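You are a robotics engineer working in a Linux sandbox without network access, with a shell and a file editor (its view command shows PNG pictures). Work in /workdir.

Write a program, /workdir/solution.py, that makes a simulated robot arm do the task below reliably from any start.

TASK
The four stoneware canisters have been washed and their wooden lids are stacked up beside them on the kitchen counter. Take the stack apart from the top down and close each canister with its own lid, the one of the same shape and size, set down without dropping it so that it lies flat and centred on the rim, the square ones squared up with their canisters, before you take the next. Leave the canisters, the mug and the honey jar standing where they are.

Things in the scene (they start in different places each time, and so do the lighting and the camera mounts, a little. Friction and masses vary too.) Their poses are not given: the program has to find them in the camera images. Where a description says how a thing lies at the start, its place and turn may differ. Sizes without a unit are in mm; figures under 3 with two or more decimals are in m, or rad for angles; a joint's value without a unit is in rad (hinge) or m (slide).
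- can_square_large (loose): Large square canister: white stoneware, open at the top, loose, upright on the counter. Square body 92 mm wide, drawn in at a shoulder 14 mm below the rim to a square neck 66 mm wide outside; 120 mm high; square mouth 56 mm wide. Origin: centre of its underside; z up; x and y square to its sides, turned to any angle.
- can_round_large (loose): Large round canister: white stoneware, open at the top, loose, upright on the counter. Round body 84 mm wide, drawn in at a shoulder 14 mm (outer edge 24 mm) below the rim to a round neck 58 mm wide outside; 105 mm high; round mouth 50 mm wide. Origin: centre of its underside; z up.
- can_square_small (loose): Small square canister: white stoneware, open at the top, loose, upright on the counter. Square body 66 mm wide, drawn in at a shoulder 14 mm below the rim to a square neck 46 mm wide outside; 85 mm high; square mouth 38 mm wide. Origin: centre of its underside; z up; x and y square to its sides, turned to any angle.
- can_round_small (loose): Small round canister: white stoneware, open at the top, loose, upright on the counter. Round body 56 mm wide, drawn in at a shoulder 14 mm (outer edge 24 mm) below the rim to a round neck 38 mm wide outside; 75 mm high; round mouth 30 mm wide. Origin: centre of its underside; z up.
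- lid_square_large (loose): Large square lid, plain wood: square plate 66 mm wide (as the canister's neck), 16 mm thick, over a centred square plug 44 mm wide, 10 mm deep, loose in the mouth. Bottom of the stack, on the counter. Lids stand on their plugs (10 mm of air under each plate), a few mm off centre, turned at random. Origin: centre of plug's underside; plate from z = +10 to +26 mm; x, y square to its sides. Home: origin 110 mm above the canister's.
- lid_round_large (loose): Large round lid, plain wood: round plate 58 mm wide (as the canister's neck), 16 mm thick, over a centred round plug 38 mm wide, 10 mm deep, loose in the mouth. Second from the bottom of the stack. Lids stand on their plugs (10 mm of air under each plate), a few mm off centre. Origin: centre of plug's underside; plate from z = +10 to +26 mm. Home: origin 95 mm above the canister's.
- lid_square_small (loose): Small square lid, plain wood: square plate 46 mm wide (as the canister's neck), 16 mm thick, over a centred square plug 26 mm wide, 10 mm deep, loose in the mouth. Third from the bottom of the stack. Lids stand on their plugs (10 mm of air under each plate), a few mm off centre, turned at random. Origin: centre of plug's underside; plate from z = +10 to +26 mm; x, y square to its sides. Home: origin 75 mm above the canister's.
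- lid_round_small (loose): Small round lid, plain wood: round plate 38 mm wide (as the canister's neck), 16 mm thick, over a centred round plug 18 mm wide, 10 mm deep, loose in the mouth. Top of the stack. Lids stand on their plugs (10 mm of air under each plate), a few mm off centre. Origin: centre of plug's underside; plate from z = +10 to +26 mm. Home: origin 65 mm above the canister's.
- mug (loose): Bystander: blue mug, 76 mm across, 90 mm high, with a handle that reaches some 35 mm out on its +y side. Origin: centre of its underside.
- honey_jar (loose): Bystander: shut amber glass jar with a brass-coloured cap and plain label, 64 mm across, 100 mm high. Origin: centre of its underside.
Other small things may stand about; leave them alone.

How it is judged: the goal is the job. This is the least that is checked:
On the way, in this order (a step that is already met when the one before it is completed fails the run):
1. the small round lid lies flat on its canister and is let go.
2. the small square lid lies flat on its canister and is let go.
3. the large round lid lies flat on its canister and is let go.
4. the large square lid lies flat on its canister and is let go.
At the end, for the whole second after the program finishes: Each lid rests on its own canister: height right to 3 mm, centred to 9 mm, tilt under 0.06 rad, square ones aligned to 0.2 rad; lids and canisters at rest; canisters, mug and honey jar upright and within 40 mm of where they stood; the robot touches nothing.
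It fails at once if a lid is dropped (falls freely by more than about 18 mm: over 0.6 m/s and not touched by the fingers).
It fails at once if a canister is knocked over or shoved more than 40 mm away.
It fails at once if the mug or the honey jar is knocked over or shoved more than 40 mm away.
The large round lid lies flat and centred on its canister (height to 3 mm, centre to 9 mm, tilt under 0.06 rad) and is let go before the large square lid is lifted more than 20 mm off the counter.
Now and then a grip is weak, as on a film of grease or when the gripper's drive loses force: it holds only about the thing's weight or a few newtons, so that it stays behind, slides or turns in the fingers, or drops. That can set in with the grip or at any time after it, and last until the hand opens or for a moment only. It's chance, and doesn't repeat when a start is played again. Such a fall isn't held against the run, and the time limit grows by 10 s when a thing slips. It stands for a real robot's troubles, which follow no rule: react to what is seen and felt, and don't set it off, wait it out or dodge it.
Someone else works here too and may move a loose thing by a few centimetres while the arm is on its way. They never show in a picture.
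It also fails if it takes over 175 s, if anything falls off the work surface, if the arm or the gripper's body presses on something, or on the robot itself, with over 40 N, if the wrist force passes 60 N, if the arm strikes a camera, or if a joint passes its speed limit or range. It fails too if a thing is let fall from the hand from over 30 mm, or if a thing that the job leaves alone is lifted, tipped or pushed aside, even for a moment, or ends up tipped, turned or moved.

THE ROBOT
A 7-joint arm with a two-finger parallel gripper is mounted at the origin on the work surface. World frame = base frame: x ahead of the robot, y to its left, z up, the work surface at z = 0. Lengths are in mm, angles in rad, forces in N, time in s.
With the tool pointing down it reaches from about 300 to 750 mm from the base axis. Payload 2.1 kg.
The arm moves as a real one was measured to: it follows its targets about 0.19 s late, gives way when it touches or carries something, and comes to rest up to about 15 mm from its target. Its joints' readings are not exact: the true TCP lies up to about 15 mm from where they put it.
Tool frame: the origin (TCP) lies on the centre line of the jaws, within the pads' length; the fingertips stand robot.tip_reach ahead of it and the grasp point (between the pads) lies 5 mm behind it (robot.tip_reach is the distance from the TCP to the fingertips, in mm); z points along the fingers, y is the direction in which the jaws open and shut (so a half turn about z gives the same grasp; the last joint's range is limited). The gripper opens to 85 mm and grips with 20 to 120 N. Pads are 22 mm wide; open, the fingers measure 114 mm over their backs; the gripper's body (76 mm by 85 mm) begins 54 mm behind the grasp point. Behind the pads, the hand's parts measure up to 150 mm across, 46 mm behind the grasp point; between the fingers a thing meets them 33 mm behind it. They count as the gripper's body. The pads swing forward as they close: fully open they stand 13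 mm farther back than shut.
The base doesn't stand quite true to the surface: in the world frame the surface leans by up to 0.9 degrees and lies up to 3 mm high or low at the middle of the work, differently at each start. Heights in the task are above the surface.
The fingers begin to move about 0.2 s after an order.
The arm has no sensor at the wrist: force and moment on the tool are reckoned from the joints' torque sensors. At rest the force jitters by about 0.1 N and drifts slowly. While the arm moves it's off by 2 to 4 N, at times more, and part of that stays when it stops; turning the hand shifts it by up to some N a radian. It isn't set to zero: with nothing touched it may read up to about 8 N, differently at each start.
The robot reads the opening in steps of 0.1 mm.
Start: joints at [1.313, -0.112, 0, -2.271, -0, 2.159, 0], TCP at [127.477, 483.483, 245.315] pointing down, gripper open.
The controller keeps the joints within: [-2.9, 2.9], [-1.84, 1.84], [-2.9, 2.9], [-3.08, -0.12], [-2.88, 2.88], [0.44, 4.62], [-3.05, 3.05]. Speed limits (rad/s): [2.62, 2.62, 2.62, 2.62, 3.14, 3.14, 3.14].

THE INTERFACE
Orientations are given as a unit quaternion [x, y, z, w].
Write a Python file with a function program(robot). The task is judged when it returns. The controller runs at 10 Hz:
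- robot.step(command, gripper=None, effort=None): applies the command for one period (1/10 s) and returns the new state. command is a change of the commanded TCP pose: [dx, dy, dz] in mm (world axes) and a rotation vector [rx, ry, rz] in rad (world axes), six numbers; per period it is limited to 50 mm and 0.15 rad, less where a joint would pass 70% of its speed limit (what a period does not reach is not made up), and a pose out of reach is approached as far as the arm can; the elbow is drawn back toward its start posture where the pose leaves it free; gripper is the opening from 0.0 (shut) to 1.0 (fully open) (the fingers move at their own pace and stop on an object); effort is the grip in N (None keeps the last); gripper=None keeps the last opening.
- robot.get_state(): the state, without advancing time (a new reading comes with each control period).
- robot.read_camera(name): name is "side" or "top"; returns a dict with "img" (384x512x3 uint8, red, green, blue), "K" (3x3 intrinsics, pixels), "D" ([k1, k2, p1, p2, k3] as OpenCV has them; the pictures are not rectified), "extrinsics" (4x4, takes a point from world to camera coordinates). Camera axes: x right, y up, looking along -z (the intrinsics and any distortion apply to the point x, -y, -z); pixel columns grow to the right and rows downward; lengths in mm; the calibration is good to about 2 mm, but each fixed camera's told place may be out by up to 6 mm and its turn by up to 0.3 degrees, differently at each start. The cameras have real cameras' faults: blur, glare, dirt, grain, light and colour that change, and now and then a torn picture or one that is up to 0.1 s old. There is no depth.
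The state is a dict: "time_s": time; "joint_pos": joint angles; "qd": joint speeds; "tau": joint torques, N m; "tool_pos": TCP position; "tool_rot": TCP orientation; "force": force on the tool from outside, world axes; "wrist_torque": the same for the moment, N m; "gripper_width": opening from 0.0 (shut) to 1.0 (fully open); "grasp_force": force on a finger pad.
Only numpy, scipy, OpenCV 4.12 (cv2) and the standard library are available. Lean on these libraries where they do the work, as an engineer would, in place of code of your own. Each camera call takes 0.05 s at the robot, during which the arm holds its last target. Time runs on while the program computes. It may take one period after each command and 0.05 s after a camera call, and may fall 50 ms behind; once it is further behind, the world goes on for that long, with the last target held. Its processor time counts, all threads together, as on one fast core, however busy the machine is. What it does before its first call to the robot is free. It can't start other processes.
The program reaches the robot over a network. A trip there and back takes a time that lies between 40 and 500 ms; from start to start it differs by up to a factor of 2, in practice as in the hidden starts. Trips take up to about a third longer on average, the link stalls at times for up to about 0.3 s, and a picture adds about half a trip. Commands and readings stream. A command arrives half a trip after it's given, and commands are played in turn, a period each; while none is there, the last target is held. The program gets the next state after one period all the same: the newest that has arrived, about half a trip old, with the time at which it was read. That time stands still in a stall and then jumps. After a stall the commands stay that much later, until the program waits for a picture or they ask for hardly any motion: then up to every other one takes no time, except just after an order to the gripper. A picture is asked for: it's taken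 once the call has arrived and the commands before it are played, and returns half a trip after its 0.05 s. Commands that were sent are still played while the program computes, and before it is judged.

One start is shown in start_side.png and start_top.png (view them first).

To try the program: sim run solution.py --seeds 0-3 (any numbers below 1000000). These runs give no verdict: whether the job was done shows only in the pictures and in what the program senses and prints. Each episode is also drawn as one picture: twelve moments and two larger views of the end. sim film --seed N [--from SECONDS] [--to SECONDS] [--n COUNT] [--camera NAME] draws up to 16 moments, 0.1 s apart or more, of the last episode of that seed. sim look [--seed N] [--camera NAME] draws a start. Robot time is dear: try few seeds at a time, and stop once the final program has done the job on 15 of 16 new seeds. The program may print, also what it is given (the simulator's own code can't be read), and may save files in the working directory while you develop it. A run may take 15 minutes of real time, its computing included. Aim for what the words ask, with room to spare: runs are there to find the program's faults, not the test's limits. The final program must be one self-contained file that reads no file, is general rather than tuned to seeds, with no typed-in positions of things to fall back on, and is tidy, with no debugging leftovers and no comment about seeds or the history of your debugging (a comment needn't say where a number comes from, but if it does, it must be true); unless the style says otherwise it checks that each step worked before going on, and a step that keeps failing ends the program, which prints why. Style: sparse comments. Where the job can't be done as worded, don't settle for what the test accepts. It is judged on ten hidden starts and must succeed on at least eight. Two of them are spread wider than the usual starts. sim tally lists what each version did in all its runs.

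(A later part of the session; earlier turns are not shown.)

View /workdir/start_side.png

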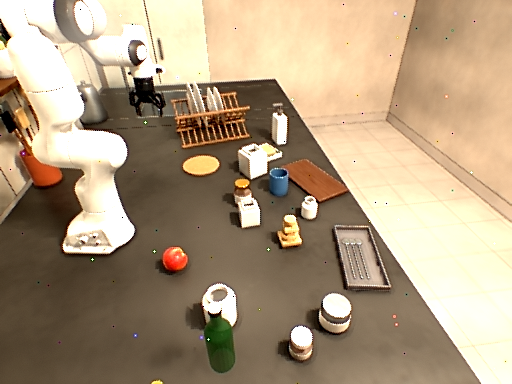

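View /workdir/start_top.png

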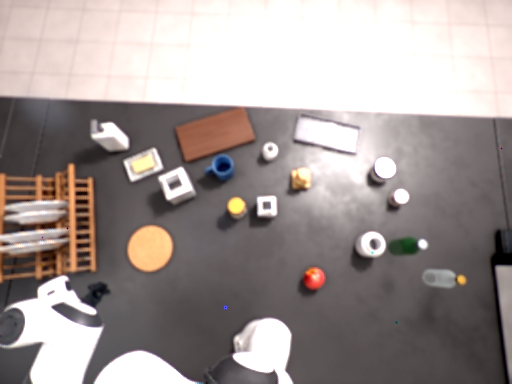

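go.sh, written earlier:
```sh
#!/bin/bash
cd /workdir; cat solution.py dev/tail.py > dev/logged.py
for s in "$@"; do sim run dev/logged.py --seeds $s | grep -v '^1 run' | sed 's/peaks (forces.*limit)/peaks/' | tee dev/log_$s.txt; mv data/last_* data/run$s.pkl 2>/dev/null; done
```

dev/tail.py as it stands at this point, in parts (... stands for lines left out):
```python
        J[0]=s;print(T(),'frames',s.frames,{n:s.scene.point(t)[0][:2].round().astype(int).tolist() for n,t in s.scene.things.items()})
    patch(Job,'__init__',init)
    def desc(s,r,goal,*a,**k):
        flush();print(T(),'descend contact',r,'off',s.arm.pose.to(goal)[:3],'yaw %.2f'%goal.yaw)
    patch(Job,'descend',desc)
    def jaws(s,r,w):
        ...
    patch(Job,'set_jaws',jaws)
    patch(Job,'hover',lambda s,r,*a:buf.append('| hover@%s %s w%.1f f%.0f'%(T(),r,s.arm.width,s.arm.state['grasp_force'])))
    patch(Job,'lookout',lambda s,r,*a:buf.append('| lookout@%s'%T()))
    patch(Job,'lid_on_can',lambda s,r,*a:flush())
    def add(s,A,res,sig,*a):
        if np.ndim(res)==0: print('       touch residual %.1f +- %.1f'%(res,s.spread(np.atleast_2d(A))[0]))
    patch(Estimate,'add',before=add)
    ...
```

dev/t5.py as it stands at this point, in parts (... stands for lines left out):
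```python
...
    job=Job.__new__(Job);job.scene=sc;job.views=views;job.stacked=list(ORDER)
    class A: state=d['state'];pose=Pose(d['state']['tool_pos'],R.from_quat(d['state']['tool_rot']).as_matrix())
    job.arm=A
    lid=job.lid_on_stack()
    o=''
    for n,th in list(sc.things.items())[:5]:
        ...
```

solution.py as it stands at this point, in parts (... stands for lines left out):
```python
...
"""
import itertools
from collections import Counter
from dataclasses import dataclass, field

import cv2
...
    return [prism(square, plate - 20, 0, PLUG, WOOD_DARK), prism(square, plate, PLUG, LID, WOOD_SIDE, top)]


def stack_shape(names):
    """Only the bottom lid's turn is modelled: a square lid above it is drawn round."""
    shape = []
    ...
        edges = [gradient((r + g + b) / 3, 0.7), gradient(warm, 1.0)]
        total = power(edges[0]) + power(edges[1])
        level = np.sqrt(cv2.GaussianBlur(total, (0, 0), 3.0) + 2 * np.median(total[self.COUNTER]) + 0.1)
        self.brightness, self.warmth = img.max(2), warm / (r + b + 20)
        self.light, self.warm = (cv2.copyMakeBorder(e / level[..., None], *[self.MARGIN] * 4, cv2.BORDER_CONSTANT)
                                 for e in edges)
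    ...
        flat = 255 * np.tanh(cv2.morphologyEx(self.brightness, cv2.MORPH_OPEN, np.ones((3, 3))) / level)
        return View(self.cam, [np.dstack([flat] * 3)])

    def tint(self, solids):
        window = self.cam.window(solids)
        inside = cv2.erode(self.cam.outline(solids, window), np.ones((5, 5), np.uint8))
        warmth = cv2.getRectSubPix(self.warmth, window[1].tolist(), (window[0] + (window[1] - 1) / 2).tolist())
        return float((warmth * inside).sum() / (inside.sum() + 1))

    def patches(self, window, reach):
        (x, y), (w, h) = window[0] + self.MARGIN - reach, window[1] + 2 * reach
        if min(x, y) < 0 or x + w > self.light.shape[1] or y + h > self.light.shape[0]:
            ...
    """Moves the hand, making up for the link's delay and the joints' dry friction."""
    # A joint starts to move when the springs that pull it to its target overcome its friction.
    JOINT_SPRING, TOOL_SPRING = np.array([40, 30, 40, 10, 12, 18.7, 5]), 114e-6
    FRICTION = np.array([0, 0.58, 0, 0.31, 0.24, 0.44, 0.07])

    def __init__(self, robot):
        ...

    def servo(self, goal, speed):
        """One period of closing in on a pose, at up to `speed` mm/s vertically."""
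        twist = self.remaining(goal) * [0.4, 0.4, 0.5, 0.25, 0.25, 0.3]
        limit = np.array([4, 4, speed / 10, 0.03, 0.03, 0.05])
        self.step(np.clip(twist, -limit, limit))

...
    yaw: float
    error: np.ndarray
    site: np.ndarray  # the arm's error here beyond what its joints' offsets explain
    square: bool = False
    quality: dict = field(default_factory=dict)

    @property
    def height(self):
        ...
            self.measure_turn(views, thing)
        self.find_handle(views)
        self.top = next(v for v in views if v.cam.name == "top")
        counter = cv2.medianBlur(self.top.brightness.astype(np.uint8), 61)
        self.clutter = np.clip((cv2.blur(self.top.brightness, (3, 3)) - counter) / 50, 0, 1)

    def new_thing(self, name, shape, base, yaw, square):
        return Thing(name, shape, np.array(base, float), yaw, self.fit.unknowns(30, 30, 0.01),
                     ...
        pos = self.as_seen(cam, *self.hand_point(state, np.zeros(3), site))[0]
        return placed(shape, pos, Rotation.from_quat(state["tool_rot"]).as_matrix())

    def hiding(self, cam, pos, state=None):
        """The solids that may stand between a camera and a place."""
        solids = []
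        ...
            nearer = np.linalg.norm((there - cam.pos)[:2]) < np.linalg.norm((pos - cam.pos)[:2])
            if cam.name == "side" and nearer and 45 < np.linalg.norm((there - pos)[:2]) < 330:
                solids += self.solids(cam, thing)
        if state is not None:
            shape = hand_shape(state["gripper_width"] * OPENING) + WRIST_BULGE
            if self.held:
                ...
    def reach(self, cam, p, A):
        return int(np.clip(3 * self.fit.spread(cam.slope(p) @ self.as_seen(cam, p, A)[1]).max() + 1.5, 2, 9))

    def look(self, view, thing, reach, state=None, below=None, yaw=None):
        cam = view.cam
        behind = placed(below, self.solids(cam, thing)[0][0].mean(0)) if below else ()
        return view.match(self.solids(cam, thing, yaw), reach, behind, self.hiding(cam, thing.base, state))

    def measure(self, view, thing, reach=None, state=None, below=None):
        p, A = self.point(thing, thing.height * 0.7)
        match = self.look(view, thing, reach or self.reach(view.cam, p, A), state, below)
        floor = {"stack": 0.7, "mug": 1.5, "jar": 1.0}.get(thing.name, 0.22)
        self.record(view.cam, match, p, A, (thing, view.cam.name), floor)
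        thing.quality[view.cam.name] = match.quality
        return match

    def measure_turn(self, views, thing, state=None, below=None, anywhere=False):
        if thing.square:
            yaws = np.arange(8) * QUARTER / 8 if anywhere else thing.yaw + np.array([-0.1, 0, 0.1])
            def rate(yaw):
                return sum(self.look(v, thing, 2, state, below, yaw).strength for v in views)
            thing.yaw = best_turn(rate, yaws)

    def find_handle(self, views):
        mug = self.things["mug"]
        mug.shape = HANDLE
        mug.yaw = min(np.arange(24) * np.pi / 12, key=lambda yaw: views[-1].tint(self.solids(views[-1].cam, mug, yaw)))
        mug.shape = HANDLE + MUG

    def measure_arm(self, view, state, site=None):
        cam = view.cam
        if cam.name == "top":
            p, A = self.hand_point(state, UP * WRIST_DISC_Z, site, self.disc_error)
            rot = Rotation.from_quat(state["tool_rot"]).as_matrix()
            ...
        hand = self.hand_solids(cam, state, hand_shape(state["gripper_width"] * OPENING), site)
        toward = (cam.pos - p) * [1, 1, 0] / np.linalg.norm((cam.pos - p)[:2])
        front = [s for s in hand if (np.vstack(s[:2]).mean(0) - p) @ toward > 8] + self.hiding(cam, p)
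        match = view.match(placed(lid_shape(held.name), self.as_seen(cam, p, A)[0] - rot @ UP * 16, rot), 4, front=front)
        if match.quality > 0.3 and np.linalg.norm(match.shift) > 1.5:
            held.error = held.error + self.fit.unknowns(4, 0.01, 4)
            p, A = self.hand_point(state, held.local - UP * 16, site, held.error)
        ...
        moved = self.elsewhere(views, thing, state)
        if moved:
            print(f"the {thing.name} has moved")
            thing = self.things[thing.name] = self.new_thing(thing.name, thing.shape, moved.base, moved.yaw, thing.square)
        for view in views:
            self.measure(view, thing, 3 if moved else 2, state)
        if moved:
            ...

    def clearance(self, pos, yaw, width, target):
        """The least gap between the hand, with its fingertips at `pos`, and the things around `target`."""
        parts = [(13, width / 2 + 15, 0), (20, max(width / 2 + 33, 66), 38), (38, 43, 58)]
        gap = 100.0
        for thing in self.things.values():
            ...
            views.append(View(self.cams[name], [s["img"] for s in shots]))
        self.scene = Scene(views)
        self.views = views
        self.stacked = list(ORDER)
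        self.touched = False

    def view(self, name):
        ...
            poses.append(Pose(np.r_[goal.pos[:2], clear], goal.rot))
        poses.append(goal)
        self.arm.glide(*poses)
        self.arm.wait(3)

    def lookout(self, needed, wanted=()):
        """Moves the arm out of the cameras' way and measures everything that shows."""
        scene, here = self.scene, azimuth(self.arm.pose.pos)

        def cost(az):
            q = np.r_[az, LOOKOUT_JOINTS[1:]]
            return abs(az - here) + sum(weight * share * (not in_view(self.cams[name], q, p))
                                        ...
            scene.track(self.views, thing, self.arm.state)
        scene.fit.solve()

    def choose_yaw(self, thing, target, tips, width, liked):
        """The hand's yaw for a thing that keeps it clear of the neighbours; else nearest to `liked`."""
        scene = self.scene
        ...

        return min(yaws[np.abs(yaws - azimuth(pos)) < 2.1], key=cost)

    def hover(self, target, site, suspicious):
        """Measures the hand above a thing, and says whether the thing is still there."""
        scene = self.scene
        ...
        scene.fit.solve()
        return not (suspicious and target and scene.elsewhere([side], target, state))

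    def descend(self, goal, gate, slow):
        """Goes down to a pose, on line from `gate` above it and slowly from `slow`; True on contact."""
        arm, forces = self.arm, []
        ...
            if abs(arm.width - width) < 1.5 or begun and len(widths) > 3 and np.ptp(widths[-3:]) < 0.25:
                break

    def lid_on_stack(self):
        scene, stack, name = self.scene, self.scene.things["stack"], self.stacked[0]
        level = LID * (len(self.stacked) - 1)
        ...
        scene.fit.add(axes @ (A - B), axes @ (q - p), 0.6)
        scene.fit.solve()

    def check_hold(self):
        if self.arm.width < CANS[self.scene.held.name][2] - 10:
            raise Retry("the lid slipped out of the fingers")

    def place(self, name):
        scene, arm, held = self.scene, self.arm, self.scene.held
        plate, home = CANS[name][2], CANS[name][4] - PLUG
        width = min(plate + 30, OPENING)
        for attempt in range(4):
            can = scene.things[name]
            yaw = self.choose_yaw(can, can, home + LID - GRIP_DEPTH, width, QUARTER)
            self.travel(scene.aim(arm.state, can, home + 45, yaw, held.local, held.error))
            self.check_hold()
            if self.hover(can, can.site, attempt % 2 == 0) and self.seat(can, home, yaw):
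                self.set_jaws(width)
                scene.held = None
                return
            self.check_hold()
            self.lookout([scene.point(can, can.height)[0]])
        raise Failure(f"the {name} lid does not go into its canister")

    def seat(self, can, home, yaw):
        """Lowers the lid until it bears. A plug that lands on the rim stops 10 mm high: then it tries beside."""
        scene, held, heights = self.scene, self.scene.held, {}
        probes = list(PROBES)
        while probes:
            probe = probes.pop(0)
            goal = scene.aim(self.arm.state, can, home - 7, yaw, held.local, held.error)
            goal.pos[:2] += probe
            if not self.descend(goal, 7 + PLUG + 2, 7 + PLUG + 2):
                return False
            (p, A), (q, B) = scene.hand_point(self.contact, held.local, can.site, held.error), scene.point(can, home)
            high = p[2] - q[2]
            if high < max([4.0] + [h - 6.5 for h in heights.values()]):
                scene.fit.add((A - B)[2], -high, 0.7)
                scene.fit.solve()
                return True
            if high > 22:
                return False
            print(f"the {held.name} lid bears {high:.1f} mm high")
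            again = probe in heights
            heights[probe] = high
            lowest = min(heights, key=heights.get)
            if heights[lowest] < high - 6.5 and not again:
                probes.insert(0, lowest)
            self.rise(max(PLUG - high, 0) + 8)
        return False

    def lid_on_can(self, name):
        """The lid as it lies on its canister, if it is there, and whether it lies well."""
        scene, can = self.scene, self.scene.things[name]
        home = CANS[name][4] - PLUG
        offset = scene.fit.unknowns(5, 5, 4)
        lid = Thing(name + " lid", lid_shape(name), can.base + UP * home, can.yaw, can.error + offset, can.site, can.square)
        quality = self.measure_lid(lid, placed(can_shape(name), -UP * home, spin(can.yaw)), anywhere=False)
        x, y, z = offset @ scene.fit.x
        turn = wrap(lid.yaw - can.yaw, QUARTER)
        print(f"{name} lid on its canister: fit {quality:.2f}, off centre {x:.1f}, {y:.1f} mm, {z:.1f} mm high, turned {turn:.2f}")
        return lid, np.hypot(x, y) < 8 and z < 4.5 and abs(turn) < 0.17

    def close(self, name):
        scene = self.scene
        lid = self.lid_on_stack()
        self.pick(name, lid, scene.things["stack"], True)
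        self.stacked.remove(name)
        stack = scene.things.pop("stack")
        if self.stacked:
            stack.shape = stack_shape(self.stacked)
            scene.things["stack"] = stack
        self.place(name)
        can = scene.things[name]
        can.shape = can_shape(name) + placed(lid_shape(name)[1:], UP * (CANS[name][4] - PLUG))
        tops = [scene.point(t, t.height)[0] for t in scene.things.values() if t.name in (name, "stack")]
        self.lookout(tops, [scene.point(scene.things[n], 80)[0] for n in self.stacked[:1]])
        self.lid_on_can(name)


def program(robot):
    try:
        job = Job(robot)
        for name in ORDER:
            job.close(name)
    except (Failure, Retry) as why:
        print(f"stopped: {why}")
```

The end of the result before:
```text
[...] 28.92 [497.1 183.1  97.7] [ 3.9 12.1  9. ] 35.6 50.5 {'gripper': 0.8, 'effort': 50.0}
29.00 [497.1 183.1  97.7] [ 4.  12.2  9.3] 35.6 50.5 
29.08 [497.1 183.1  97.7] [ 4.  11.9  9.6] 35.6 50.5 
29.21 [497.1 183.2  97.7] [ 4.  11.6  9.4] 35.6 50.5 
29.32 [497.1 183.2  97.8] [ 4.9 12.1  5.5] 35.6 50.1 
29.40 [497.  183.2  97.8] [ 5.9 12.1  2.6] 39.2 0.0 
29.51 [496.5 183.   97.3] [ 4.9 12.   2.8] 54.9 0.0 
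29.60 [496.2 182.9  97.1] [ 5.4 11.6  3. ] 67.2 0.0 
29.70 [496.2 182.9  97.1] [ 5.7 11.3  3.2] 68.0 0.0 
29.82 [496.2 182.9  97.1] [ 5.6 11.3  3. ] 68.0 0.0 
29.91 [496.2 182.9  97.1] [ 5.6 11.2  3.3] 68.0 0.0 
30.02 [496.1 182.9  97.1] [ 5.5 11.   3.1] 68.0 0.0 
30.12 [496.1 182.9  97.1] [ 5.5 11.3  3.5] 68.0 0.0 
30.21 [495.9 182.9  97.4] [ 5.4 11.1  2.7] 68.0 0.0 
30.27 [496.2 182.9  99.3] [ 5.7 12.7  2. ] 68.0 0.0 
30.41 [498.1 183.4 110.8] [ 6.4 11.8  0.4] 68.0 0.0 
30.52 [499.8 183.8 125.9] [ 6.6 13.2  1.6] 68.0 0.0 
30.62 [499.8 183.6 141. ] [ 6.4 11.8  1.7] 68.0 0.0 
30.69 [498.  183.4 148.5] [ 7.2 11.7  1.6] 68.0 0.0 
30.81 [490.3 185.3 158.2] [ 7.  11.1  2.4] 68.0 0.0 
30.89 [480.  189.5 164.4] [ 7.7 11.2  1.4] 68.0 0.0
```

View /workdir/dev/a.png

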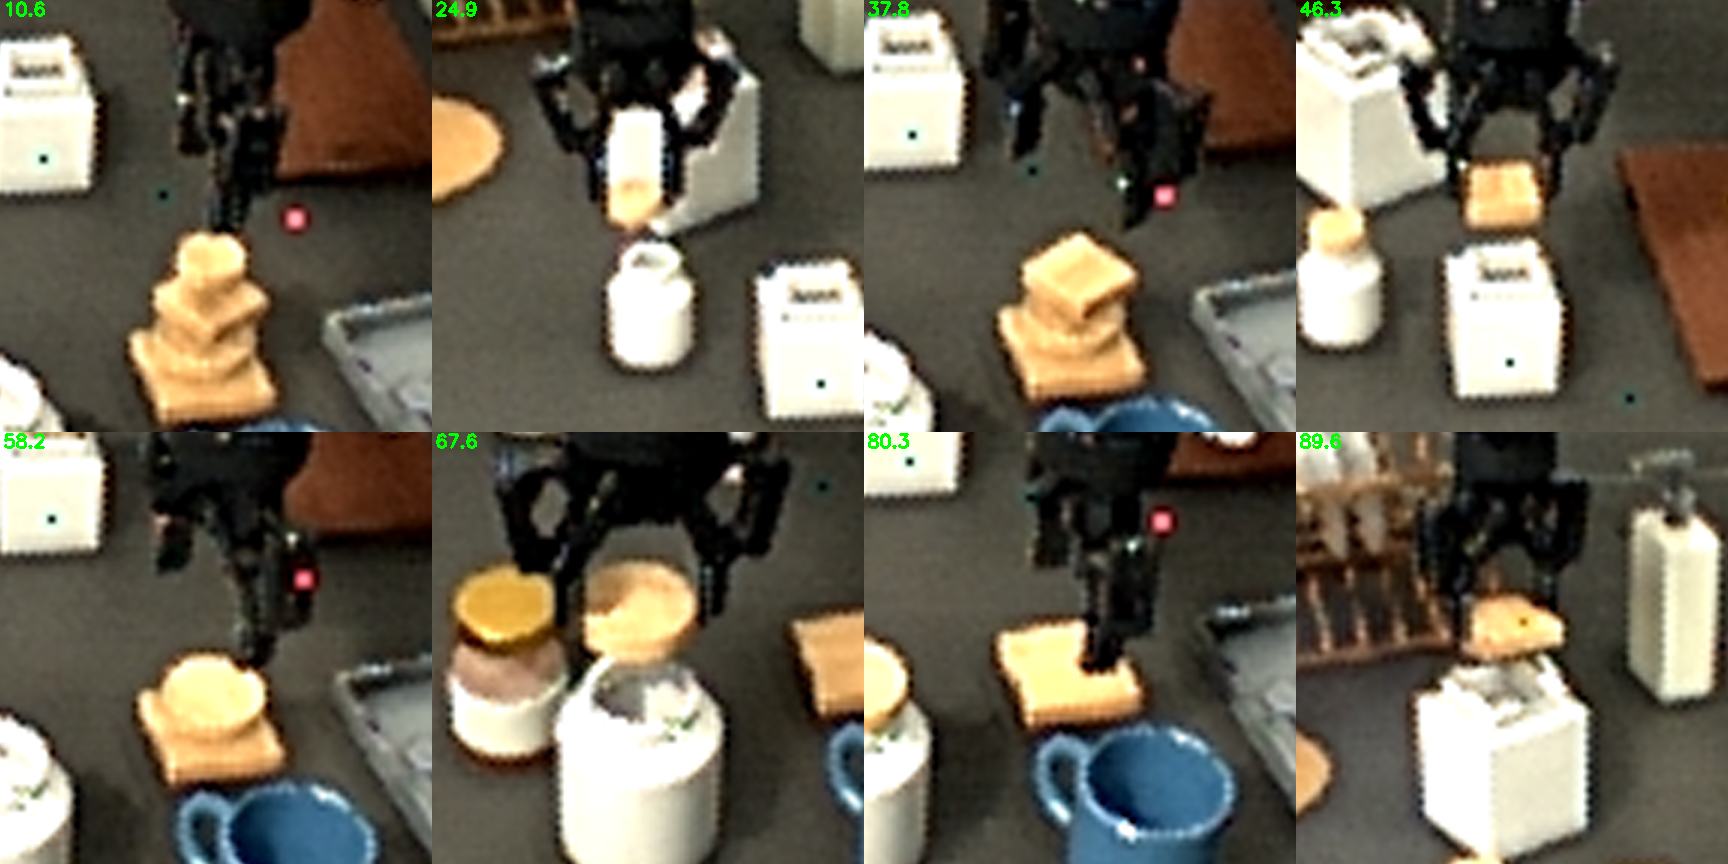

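```bash
cd /workdir; python3 - <<'E'
s=open('solution.py').read()
def rep(a,b):
    global s
    assert s.count(a)>=1,a
    s=s.replace(a,b)
def between(a,b,new):
    global s
    i=s.index(a);j=s.index(b,i) if b else len(s)
    s=s[:i]+new+s[j:]
rep("0.31, 0.24, 0.44, 0.07]","0.31, 0.15, 0.44, 0.06]")
rep('''        twist = self.remaining(goal) * [0.4, 0.4, 0.5, 0.25, 0.25, 0.3]
''','''        left = self.remaining(goal)
        slack = np.array([0.2, 0.2, 0, 0.005, 0.005, 0.01])
        twist = (left - np.clip(left, -slack, slack)) * [0.35, 0.35, 0.5, 0.2, 0.2, 0.25]
''')
between("    def tint(self, solids):","    def patches(",'''    def tint(self, solids, front=()):
        window = self.cam.window(solids)
        inside = cv2.erode(self.cam.outline(solids, window), np.ones((4, 4), np.uint8))
        inside *= 1 - self.cam.outline(front, window)
        warmth = cv2.getRectSubPix(self.warmth, window[1].tolist(), (window[0] + (window[1] - 1) / 2).tolist())
        return float((warmth * inside).sum() / (inside.sum() + 4))

''')
between("    def find_handle(","    def measure_arm(",'''    def find_handle(self, views):
        mug = self.things["mug"]
        bodies = [self.solids(v.cam, replace(mug, shape=MUG)) for v in views]
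        handle = replace(mug, shape=HANDLE)
        mug.yaw = min(np.arange(24) * np.pi / 12,
                      key=lambda yaw: sum(v.tint(self.solids(v.cam, handle, yaw), b) for v, b in zip(views, bodies)))
        mug.shape = HANDLE + MUG

''')
rep("import dataclass, field","import dataclass, field, replace")
rep("np.ones((4, 4), np.uint8))\n        inside *=","np.ones((3, 3), np.uint8), iterations=1 if front else 2)\n        inside *=")
between("    def hiding(","        if state is not None:",'''    def neighbours(self, cam, pos, nearer):
        """The solids of the things in front of, or behind, a place as the side camera sees it."""
        solids = []
        for thing in self.things.values() if cam.name == "side" else ():
            there = self.point(thing)[0]
            ahead = np.linalg.norm((there - cam.pos)[:2]) < np.linalg.norm((pos - cam.pos)[:2])
            if ahead == nearer and 45 < np.linalg.norm((there - pos)[:2]) < 350 and abs(there[0] - pos[0]) < 200:
                solids.append((-np.linalg.norm(there - cam.pos), self.solids(cam, thing)))
        return [solid for _, group in sorted(solids, key=lambda s: s[0]) for solid in group]

    def hiding(self, cam, pos, state=None):
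        solids = self.neighbours(cam, pos, True)
''')
between("    def look(self","    def measure(self",'''    def look(self, view, thing, reach, state=None, yaw=None):
        cam, solids = view.cam, self.solids(view.cam, thing, yaw)
        behind = self.neighbours(cam, thing.base, False) + placed(thing.support, solids[0][0].mean(0))
        return view.match(solids, reach, behind, self.hiding(cam, thing.base, state))

''')
rep("reach=None, state=None, below=None):","reach=None, state=None):")
rep("self.reach(view.cam, p, A), state, below)","self.reach(view.cam, p, A), state)")
rep("state=None, below=None, anywhere=False):","state=None, anywhere=False):")
rep("self.look(v, thing, 2, state, below, yaw)","self.look(v, thing, 2, state, yaw)")
rep("    square: bool = False\n","    square: bool = False\n    support: list = field(default_factory=list)  # what it stands on, relative to its own origin\n")
rep('''        match = view.match(placed(lid_shape(held.name), self.as_seen(cam, p, A)[0] - rot @ UP * 16, rot), 4, front=front)
''','''        lid = placed(lid_shape(held.name), self.as_seen(cam, p, A)[0] - rot @ UP * 16, rot)
        match = view.match(lid, 3, self.neighbours(cam, p, False) + hand, front)
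''')
rep("parts = [(13, width / 2 + 15, 0), (20, max(width / 2 + 33, 66), 38), (38, 43, 58)]","parts = [(13, width / 2 + 15, 0), (15, max(width / 2 + 33, 68), 38), (20, 50, 45), (38, 43, 58)]")
rep('''        counter = cv2.medianBlur(self.top.brightness.astype(np.uint8), 61)
        self.clutter = np.clip((cv2.blur(self.top.brightness, (3, 3)) - counter) / 50, 0, 1)
''','''        excess = [cv2.blur(plane, (3, 3)) - cv2.medianBlur(plane.astype(np.uint8), 61)
                  for plane in (self.top.brightness, self.top.colour)]
        self.clutter = np.clip(np.maximum(*excess) / 50, 0, 1)
''')
rep("self.brightness, self.warmth = img.max(2), warm / (r + b + 20)","self.brightness = np.maximum(np.maximum(r, g), b)\n        self.colour, self.warmth = self.brightness - np.minimum(np.minimum(r, g), b), warm / (r + b + 20)")
rep('''def stack_shape(names):''','''def closed_shape(name):
    return can_shape(name)[:-1] + placed(lid_shape(name)[1:], UP * (CANS[name][4] - PLUG))


def stack_shape(names):''')
between("    def choose_yaw(","    def hover(",'''    def choose_grip(self, thing, target, tips, width, liked, shifts=(0,)):
        """A yaw for the hand, and a shift along the pads, that keep it clear of the neighbours."""
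        scene = self.scene
        pos = scene.point(thing, tips)[0]
        yaws = thing.yaw + np.arange(4) * QUARTER if thing.square else np.arange(24) * np.pi / 12
        yaws = azimuth(pos) + wrap(yaws - azimuth(pos), 2 * np.pi)

        def cost(option):
            yaw, shift = option
            at = pos + spin(yaw)[:, 0] * shift
            gap = scene.clearance(at, yaw, width, target)
            crowded = scene.crowding(at, yaw) if pos[2] < 65 else 0
            return (max(22 - gap, 0) / 6 + max(10 - gap, 0) / 2 + 5 * crowded + 0.22 * abs(shift)
                    + abs(wrap(yaw - liked, np.pi)) + 0.15 * abs(yaw - self.arm.pose.yaw))

        return min(itertools.product(yaws[np.abs(yaws - azimuth(pos)) < 2.1], shifts), key=cost)

''')
between("    def descend(","    def rise(",'''    def descend(self, goal, gate):
        """Goes down to a pose, slowly and on line from `gate` above it; returns the state at any contact."""
        arm, states = self.arm, []
        for count in range(120):
            off, left = arm.pose.to(goal), -arm.remaining(goal)[2]
            if not states or arm.state["time_s"] > states[-1]["time_s"]:
                states.append(arm.state)
            if len(states) > 3:
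                push = states[-1]["force"][2] - np.median([s["force"][2] for s in states[-18:-1]])
                halted = (states[-4]["tool_pos"][2] - states[-1]["tool_pos"][2] < 0.4
                          and arm.sent[7:10, 2].sum() < -2 and count > 10)
                if push > (CONTACT_FORCE / 2 if halted else CONTACT_FORCE):
                    arm.step(np.r_[0, 0, arm.remaining(arm.pose)[2], 0, 0, 0])
                    return states[-1]
            self.check_hold()
            aside = np.linalg.norm(off[:2]) + 30 * np.linalg.norm(off[3:])
            if abs(off[2]) < 1.2 and abs(left) < 1.2 and aside < 2 + 0.02 * count:
                return None
            astray = aside > 2 + 0.35 * max(left - gate, 0) + 0.02 * count
            arm.servo(goal, 3 if astray and left < gate + 10 else np.clip(12 + 3 * (left - gate), 12, 36))
        raise Retry("the arm does not settle")

''')
between("    def lid_on_stack(",None,'''    def check_hold(self):
        held = self.scene.held
        if held and self.arm.width < CANS[held.name][2] - 8:
            raise Retry("the lid slipped out of the fingers")

    def showing(self, thing):
        """The latest views in which the arm does not hide a thing."""
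        top = self.scene.point(thing, thing.height)[0]
        return [v for v in self.views if in_view(v.cam, self.arm.state["joint_pos"], top)]

    def fit_of(self, thing, shape):
        trial = replace(thing, shape=shape)
        return np.mean([self.scene.look(v, trial, 2, self.arm.state).quality for v in self.showing(thing)] or [0])

    def measure_lid(self, lid, any_turn):
        scene, state, views = self.scene, self.arm.state, self.showing(lid)
        if any_turn:
            scene.measure_turn(views, lid, state, anywhere=True)
        for view in views:
            scene.measure(view, lid, None, state)
        scene.fit.solve()
        scene.measure_turn(views, lid, state)

    def lid_upon(self, name, thing, height, support, sigmas):
        """A lid that lies about on a thing's axis, and its offset from there."""
        offset = self.scene.fit.unknowns(*sigmas)
        lid = Thing(f"{name} lid", lid_shape(name), thing.base + UP * height, thing.yaw, thing.error + offset,
                    thing.site, CANS[name][0], placed(support, -UP * height, spin(thing.yaw)))
        self.measure_lid(lid, any_turn=True)
        return lid, offset @ self.scene.fit.x

    def lid_on_stack(self, name):
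        stack = self.scene.things["stack"]
        return self.lid_upon(name, stack, LID * (len(self.stacked) - 1), stack.shape[:-2], (3, 3, 0.01))[0]

    def set_stack(self, names):
        self.stacked, self.stack = names, self.scene.things.pop("stack", None) or self.stack
        if names:
            self.stack.shape = stack_shape(names)
            self.scene.things["stack"] = self.stack

    def feel_height(self, lid, yaw):
        """Touches the lid's top with the shut fingertips."""
        scene, tips = self.scene, UP * TIP
        self.arm.step(gripper=0.0)
        contact = self.descend(scene.aim(self.arm.state, lid, LID - 10, yaw, tips), 16)
        if not contact:
            raise Retry("there is no lid under the fingers")
        (p, A), (q, B) = scene.hand_point(contact, tips, lid.site), scene.point(lid, LID)
        if p[2] - q[2] > 14:
            raise Retry("the fingers met something above the lid")
        scene.fit.add((A - B)[2], q[2] - p[2], 0.5)
        scene.fit.solve()
        self.touched = True
        self.rise(6)

    def pick(self, name, lid, target, wary):
        scene, arm = self.scene, self.arm
        square, _, plate, _, _ = CANS[name]
        width = min(plate + 26, OPENING)
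        shifts = np.linspace(-1, 1, 5) * (plate / 2 - 17) if square else (0,)
        yaw, shift = self.choose_grip(lid, target, LID - GRIP_DEPTH, width, 0.0, shifts)
        tips = np.array([-shift, 0, TIP - pad_swing(plate)])
        arm.step(gripper=width / OPENING, effort=GRIP_FORCE)
        self.travel(scene.aim(arm.state, lid, LID + 45, yaw, tips))
        if not self.hover(target, lid.site, wary):
            raise Retry("the lid is no longer where it was")
        if not self.touched:
            self.feel_height(lid, yaw)
            self.set_jaws(width)
        if self.descend(scene.aim(arm.state, lid, LID - GRIP_DEPTH, yaw, tips), 10):
            raise Retry("the fingers met something on the way down")
        self.set_jaws(0)
        if not -5.5 < arm.width - plate < 1.5:
            raise Retry(f"the fingers closed to {arm.width:.1f} mm on a {plate} mm lid")
        scene.held = held = Held(name, tips + UP * (LID - GRIP_DEPTH), scene.fit.unknowns(6, 0.4, 4))
        (p, A), (q, B) = scene.hand_point(arm.state, held.local, lid.site, held.error), scene.point(lid)
        axes = arm.pose.rot.T[[0, 2]]
        scene.fit.add(axes @ (A - B), axes @ (q - p), 0.6)
        scene.fit.solve()

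    def place(self, name):
        scene, arm, held = self.scene, self.arm, self.scene.held
        plate, home = CANS[name][2], CANS[name][4] - PLUG
        width = min(plate + 30, OPENING)
        for attempt in range(4):
            can = scene.things[name]
            yaw, _ = self.choose_grip(can, can, home + LID - GRIP_DEPTH, width, QUARTER)
            self.travel(scene.aim(arm.state, can, home + 45, yaw, held.local, held.error))
            if self.hover(can, can.site, attempt % 2 == 0) and self.seat(can, home, yaw):
                self.set_jaws(width)
                scene.held = None
                return
            print(f"the {name} canister is not under its lid; looking again")
            self.lookout([can])
        raise Failure(f"the {name} lid does not go into its canister")

    def seat(self, can, home, yaw):
        """Lowers the lid until it bears. A plug that lands on the rim stops 10 mm high: then it tries beside."""
        scene, held, heights = self.scene, self.scene.held, {}
        probes = list(PROBES)
        while probes:
            probe = probes.pop(0)
            goal = scene.aim(self.arm.state, can, home - 8, yaw, held.local, held.error)
            goal.pos[:2] += probe
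            contact = self.descend(goal, 8 + PLUG + 2)
            if not contact:
                return False
            (p, A), (q, B) = scene.hand_point(contact, held.local, can.site, held.error), scene.point(can, home)
            high = p[2] - q[2]
            if high < max([4.0] + [h - 6.5 for h in heights.values()]):
                scene.fit.add((A - B)[2], -high, 0.7)
                scene.fit.solve()
                return True
            print(f"the {held.name} lid bears {high:.1f} mm high")
            if high > 22:
                return False
            again = probe in heights
            heights[probe] = high
            lowest = min(heights, key=heights.get)
            if heights[lowest] < high - 6.5 and not again:
                probes.insert(0, lowest)
            self.rise(max(PLUG - high, 0) + 6)
        return False

    def back_off(self, name):
        """Lets go of whatever is between the fingers and lifts the hand clear."""
        self.scene.held = None
        self.set_jaws(min(CANS[name][2] + 26, OPENING))
        self.rise(30)

    def find_lid(self, name, seated):
        """Where a lid is now, and the thing it lies on or is; None once it lies well on its canister."""
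        scene, rest = self.scene, ORDER[ORDER.index(name):]
        self.lookout([scene.things[name], self.stack], [scene.things[n] for n in rest[1:2]])
        can = scene.things[name]
        if not any(v.cam.name == "top" for v in self.showing(can)):
            self.lookout([can])
        if self.fit_of(can, closed_shape(name)) > self.fit_of(can, can_shape(name)) - (0.1 if seated else 0):
            lid, (x, y, z) = self.lid_upon(name, can, CANS[name][4] - PLUG, can_shape(name), (5, 5, 4))
            turn = wrap(lid.yaw - can.yaw, QUARTER)
            print(f"the {name} lid lies {np.hypot(x, y):.1f} mm off centre, {z:.1f} mm high, turned {turn:.2f} rad")
            if np.hypot(x, y) < (9 if seated else 7) and z < (7 if seated else 3.5) and abs(turn) < 0.18:
                can.shape = closed_shape(name)
                return None
            return lid, can
        can.shape = can_shape(name)
        self.look_at_stack()
        without = self.fit_of(self.stack, stack_shape(rest[1:])) if rest[1:] else 0.25
        self.set_stack(rest if self.fit_of(self.stack, stack_shape(rest)) > without else rest[1:])
        if self.stacked == rest:
            return self.lid_on_stack(name), self.stack
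        return self.find_fallen(name)

    def find_fallen(self, name):
        raise Failure(f"the {name} lid is lost")

    def look_at_stack(self):
        if not any(v.cam.name == "top" for v in self.showing(self.stack)):
            self.lookout([self.stack])

    def close(self, name):
        scene = self.scene
        self.look_at_stack()
        found, wary = (self.lid_on_stack(name), self.stack), True
        for _ in range(6):
            try:
                self.pick(name, *found, wary)
                self.set_stack(ORDER[ORDER.index(name) + 1:])
                self.place(name)
                seated, wary = True, True
                scene.things[name].shape = closed_shape(name)
            except Retry as why:
                print(f"{name} lid: {why}")
                seated, wary = False, bool(scene.held) or not wary
                self.back_off(name)
            found = self.find_lid(name, seated)
            if not found:
                return
        raise Failure(f"the {name} lid is still not on its canister after six tries")


def program(robot):
    try:
        job = Job(robot)
        for name in ORDER:
            job.close(name)
        print("all four canisters are closed")
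    except Failure as why:
        print(f"stopped: {why}")
''')
rep("        self.stacked = list(ORDER)\n","        self.stacked, self.stack = list(ORDER), self.scene.things[\"stack\"]\n")
rep('''        scene, here = self.scene, azimuth(self.arm.pose.pos)
''','''        scene, here = self.scene, azimuth(self.arm.pose.pos)
        needed, wanted = ([scene.point(t, t.height)[0] for t in things] for things in (needed, wanted))
''')
rep('''            thing = self.things[thing.name] = self.new_thing(thing.name, thing.shape, moved.base, moved.yaw, thing.square)
''','''            self.fit.rows.append(None) if False else None
            thing.base, thing.yaw, thing.error = moved.base, moved.yaw, self.fit.unknowns(30, 30, 0.01)
''')
rep("            self.fit.rows.append(None) if False else None\n","")
rep("(thing, view.cam.name), floor)","(thing, *thing.base, view.cam.name), floor)")
rep('''        self.arm.wait(3)
''','''        self.arm.wait(3)
        self.check_hold()
''')
rep("self.stacked, self.stack = names, self.scene.things.pop(\"stack\", None) or self.stack","self.stacked = names\n        self.scene.things.pop(\"stack\", None)")
open('solution.py','w').write(s)
t=open('dev/tail.py').read()
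t=t.replace("'descend contact',r,","'descend contact',bool(r),").replace("    patch(Job,'lid_on_can',lambda s,r,*a:flush())\n","    patch(Job,'fit_of',lambda s,r,t,sh:buf.append('fit[%s,%d]=%.2f'%(t.name,len(sh),r)))\n    patch(Job,'lid_upon',lambda s,r,*a:flush())\n    patch(Job,'choose_grip',lambda s,r,t,tg,tips,w,*a:buf.append('grip(%.2f,%d) gap %.0f'%(*r,s.scene.clearance(s.scene.point(t,tips)[0]+spin(r[0])[:,0]*r[1],r[0],w,tg))))\n")
open('dev/tail.py','w').write(t)
E
sed -i "s/lid=job.lid_on_stack()/job.stack=sc.things['stack'];lid=job.lid_on_stack(ORDER[0])/" dev/t5.py; python3 dev/t5.py | tail -10; dev/go.sh 0 7
```

View /workdir/dev/a.png

```text
('small round', 'side') [-0.06 -0.16  0.56] [0.45 0.19 0.18]
('small round', 'top') [0.06 0.01 0.76] [0.07 0.1  0.07]
('small square', 'side') [0.05 0.04 0.55] [0.12 0.11 0.12]
('small square', 'top') [-0.05  0.01  0.72] [0.09 0.07 0.08]
('large round', 'side') [ 0.   -0.15  0.54] [0.12 0.22 0.12]
('large round', 'top') [0.05 0.01 0.71] [0.06 0.07 0.06]
('large square', 'side') [-0.02  0.02  0.52] [0.14 0.17 0.11]
('large square', 'top') [-0.01 -0.01  0.64] [0.1 0.1 0.1]
('stack', 'side') [0.09 0.03 0.39] [0.21 0.58 0.15]
('stack', 'top') [-0.03  0.14  0.63] [0.29 0.34 0.12]
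seed 0: ran (78.74 s, 4.12 s of it while the program computed)
  peaks: {'wrist_N': 13.16, 'joint_speed': 0.44}
  printed:
       4.5 frames {'side': 1, 'top': 1} {'small round': [483, -367], 'small square': [705, 0], 'large round': [536, 304], 'large square': [438, 103], 'stack': [331, 341], 'mug': [445, -132], 'jar': [675, -184]}
           side-lid(2.3,0.8)q0.37 top-lid(0.7,-0.0)q0.50
           grip(0.00,0) gap 100 disc(1.3,-2.5)q0.29 hand(-0.7,-0.4)q0.68 | hover@   7.3 True w63.9 f0
       9.1 descend contact True off [ -2.5  -2.1 -21.9] yaw 0.01
           touch residual -11.9 +- 2.2
      12.5 descend contact False off [ 0.2  0.3 -1.2] yaw 0.01
      13.4 gripped 35.6 force 49.9
           grip(-1.57,0) gap 100 disc(-1.6,-1.8)q0.38 hand(1.7,-1.7)q0.52 held(1.9,-1.0)q0.55 | hover@  17.9 True w35.6 f50
      21.4 descend contact True off [-0.7  0.5 -8.5] yaw -1.57
           touch residual -0.4 +- 3.3
           hand(0.7,-1.2)q0.67 disc(0.8,0.8)q0.40 | lookout@  25.1 fit[small round,4]=0.69 fit[small round,4]=0.54 side-lid(0.0,0.7)q0.75 top-lid(0.3,0.0)q0.84
    the small round lid lies 1.3 mm off centre, -0.9 mm high, turned 0.00 rad
           side-lid(-0.9,2.1)q0.24 top-lid(0.3,0.7)q0.60
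           grip(-0.41,0) gap 100 disc(0.3,-1.2)q0.46 hand(-0.7,-1.1)q0.56 | hover@  29.1 True w72.0 f0
      32.0 descend contact False off [-0.3 -0.2 -0.3] yaw -0.40
      33.0 gripped 44.5 force 52.8
           grip(-1.21,0) gap 100 disc(-0.6,-1.0)q0.76 hand(0.0,0.0)q0.75 held(0.3,0.9)q0.56 | hover@  36.9 True w44.5 f52
      40.0 descend contact True off [-0.7 -0.1 -7.9] yaw -1.20
           touch residual 0.3 +- 1.6
           hand(0.0,-0.3)q0.67 disc(0.0,0.8)q0.58 | lookout@  43.6 fit[small square,3]=0.65 fit[small square,3]=0.47 side-lid(0.3,0.8)q0.70 top-lid(0.4,0.0)q0.88
    the small square lid lies 1.9 mm off centre, -2.3 mm high, turned 0.04 rad
           side-lid(1.6,0.8)q0.52 top-lid(-0.9,0.4)q0.77
           grip(-1.05,0) gap 100 disc(0.3,-1.2)q0.45 hand(-0.2,-0.0)q0.60 | hover@  46.9 True w84.1 f0
      50.0 descend contact False off [-0.7  0.5 -1.1] yaw -1.04
      50.9 gripped 55.7 force 53.3
           grip(-1.57,0) gap 100 disc(-0.0,0.0)q0.43 hand(-0.3,-0.0)q0.63 held(-0.3,-0.5)q0.51 | hover@  53.6 True w55.7 f53
      56.7 descend contact True off [ 0.1 -1.  -9.2] yaw -1.56
           touch residual -1.2 +- 1.0
           hand(-0.2,-0.8)q0.70 disc(0.7,-1.3)q0.29 | lookout@  60.2 fit[large round,4]=0.58 fit[large round,4]=0.48 side-lid(0.1,0.0)q0.47 top-lid(0.4,-0.2)q0.65
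    the large round lid lies 1.6 mm off centre, 0.5 mm high, turned 0.00 rad
           hand(-0.1,0.0)q0.68 disc(0.4,-0.4)q0.28 | lookout@  61.7 side-lid(0.8,0.3)q0.43 top-lid(-0.9,-0.2)q0.71
           grip(-0.51,0) gap 100 disc(-0.2,-0.4)q0.53 hand(-0.3,-0.3)q0.62 | hover@  64.2 True w85.0 f0
      67.2 descend contact False off [-0.1 -1.9 -1. ] yaw -0.49
      68.1 gripped 64.3 force 57.9
           grip(-1.00,0) gap 100 disc(1.1,0.2)q0.37 hand(0.1,0.4)q0.70 held(-0.0,0.1)q0.52 | hover@  71.0 True w64.3 f58
      74.1 descend contact True off [-1.4 -0.4 -7.4] yaw -0.99
           touch residual 0.5 +- 0.9
           hand(-0.3,0.3)q0.64 disc(-0.3,0.9)q0.57 | lookout@  77.2 fit[large square,3]=0.31 fit[large square,3]=0.25 side-lid(0.5,0.2)q0.61 top-lid(-2.1,0.3)q0.50
    the large square lid lies 6.9 mm off centre, -5.0 mm high, turned 0.03 rad
    all four canisters are closed
      77.3 joints [ 5.3 10.1 -4.5 -4.  17.6 -3.5 -0. ] disc [ 0.5 -0.1  1.1] hand [-0.2 -0.1 -2.8] lean [-1.8  5.2] n 109
seed 0 drawn, picture: /workdir/pics/film_39_0.png
seed 7: ran (84.96 s, 4.09 s of it while the program computed)
  peaks: {'wrist_N': 11.4, 'joint_speed': 0.54}
  printed:
       4.6 frames {'side': 1, 'top': 1} {'small round': [581, 128], 'small square': [539, -37], 'large round': [642, -241], 'large square': [555, 273], 'stack': [495, 79], 'mug': [446, -96], 'jar': [466, -284]}
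           side-lid(0.0,1.7)q0.49 top-lid(1.3,0.4)q0.70
           grip(-0.00,0) gap 39 disc(0.8,3.0)q0.36 hand(-2.1,0.8)q0.79 | hover@   7.6 True w63.9 f0
      10.1 descend contact True off [ -0.7  -0.3 -15.9] yaw 0.00
           touch residual -6.0 +- 1.9
      14.4 descend contact False off [ 0.  -0.1 -0.2] yaw 0.00
      15.3 gripped 35.7 force 49.9
           grip(-1.57,0) gap 27 disc(-0.2,0.4)q0.22 hand(-0.4,-0.7)q0.70 held(-0.3,-0.3)q0.49 | hover@  19.2 True w35.7 f50
      22.5 descend contact True off [ -1.3  -1.4 -10.4] yaw -1.57
           touch residual -2.5 +- 1.1
           hand(-0.1,-0.5)q0.51 disc(0.0,0.5)q0.44 | lookout@  26.0 fit[small round,4]=0.60 fit[small round,4]=0.51 side-lid(-0.0,0.3)q0.60 top-lid(0.2,0.5)q0.67
    the small round lid lies 1.4 mm off centre, -0.7 mm high, turned 0.00 rad
           side-lid(0.3,0.6)q0.60 top-lid(-0.2,0.3)q0.83
           grip(-0.33,0) gap 33 disc(-0.4,0.2)q0.24 hand(-0.3,0.1)q0.63 | hover@  29.1 True w72.0 f0
      32.3 descend contact False off [-0.3 -1.3 -1.1] yaw -0.33
      33.1 gripped 44.5 force 52.5
           grip(0.84,0) gap 53 disc(0.5,-0.2)q0.51 hand(-0.1,-0.2)q0.48 held(-0.3,0.5)q0.48 | hover@  36.0 True w44.5 f52
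      38.4 descend contact True off [ -0.7  -0.1 -17.7] yaw 0.85
    the small square lid bears 9.8 mm high
      41.2 descend contact True off [ -0.1   0.9 -17.9] yaw 0.85
    the small square lid bears 9.8 mm high
      44.6 descend contact True off [-0.7  0.  -8.4] yaw 0.85
           touch residual -0.4 +- 1.0
           hand(1.4,-0.1)q0.46 disc(0.2,0.1)q0.50 | lookout@  48.0 fit[small square,3]=0.58 fit[small square,3]=0.45 side-lid(0.5,0.6)q0.52 top-lid(0.1,0.4)q0.81
    the small square lid lies 0.6 mm off centre, -2.4 mm high, turned -0.07 rad
           side-lid(-0.1,0.5)q0.65 top-lid(-0.6,-0.1)q0.93
           grip(-0.26,0) gap 24 disc(0.4,-0.4)q0.49 hand(-0.1,-0.3)q0.58 | hover@  51.1 True w84.1 f0
      54.6 descend contact False off [-0.3  0.2 -1.1] yaw -0.26
      55.5 gripped 55.7 force 53.2
           grip(-1.57,0) gap 90 disc(0.6,-0.5)q0.73 hand(-0.1,-0.6)q0.67 held(-0.4,-2.0)q0.29 | hover@  58.8 True w55.7 f53
      62.0 descend contact True off [-0.2  0.4 -9.8] yaw -1.57
           touch residual -1.9 +- 1.4
           hand(0.4,-0.7)q0.59 disc(-0.0,0.1)q0.52 | lookout@  65.4 fit[large round,4]=0.63 fit[large round,4]=0.46 side-lid(0.1,0.7)q0.66 top-lid(0.3,0.1)q0.75
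    the large round lid lies 1.2 mm off centre, -1.4 mm high, turned 0.00 rad
           side-lid(0.2,-0.0)q0.68 top-lid(-0.5,0.0)q0.77
           grip(0.69,16) gap 14 disc(0.2,-0.2)q0.50 hand(-0.2,0.4)q0.51 | hover@  70.0 True w85.0 f0
      73.6 descend contact False off [-0.4  0.5 -1.1] yaw 0.70
      74.4 gripped 64.3 force 58.2
           grip(0.92,0) gap 87 disc(-0.8,1.7)q0.33 hand(-0.3,0.3)q0.67 held(-0.9,-0.4)q0.37 | hover@  77.1 True w64.3 f58
      80.2 descend contact True off [-1.2  0.7 -9.6] yaw 0.92
           touch residual -1.6 +- 1.2
           hand(-0.1,-0.2)q0.36 disc(0.2,0.6)q0.44 | lookout@  83.4 fit[large square,3]=0.43 fit[large square,3]=0.38 side-lid(-1.4,1.0)q0.23 top-lid(0.4,0.1)q0.38
    the large square lid lies 1.4 mm off centre, -2.1 mm high, turned 0.10 rad
    all four canisters are closed
      83.6 joints [ 3.6  3.9  2.4 -4.8 12.4  0.2  0.2] disc [0.1 0.  0.5] hand [-0.3 -0.  -2.2] lean [11.1 10.7] n 106
seed 7 drawn, picture: /workdir/pics/film_40_7.png
```

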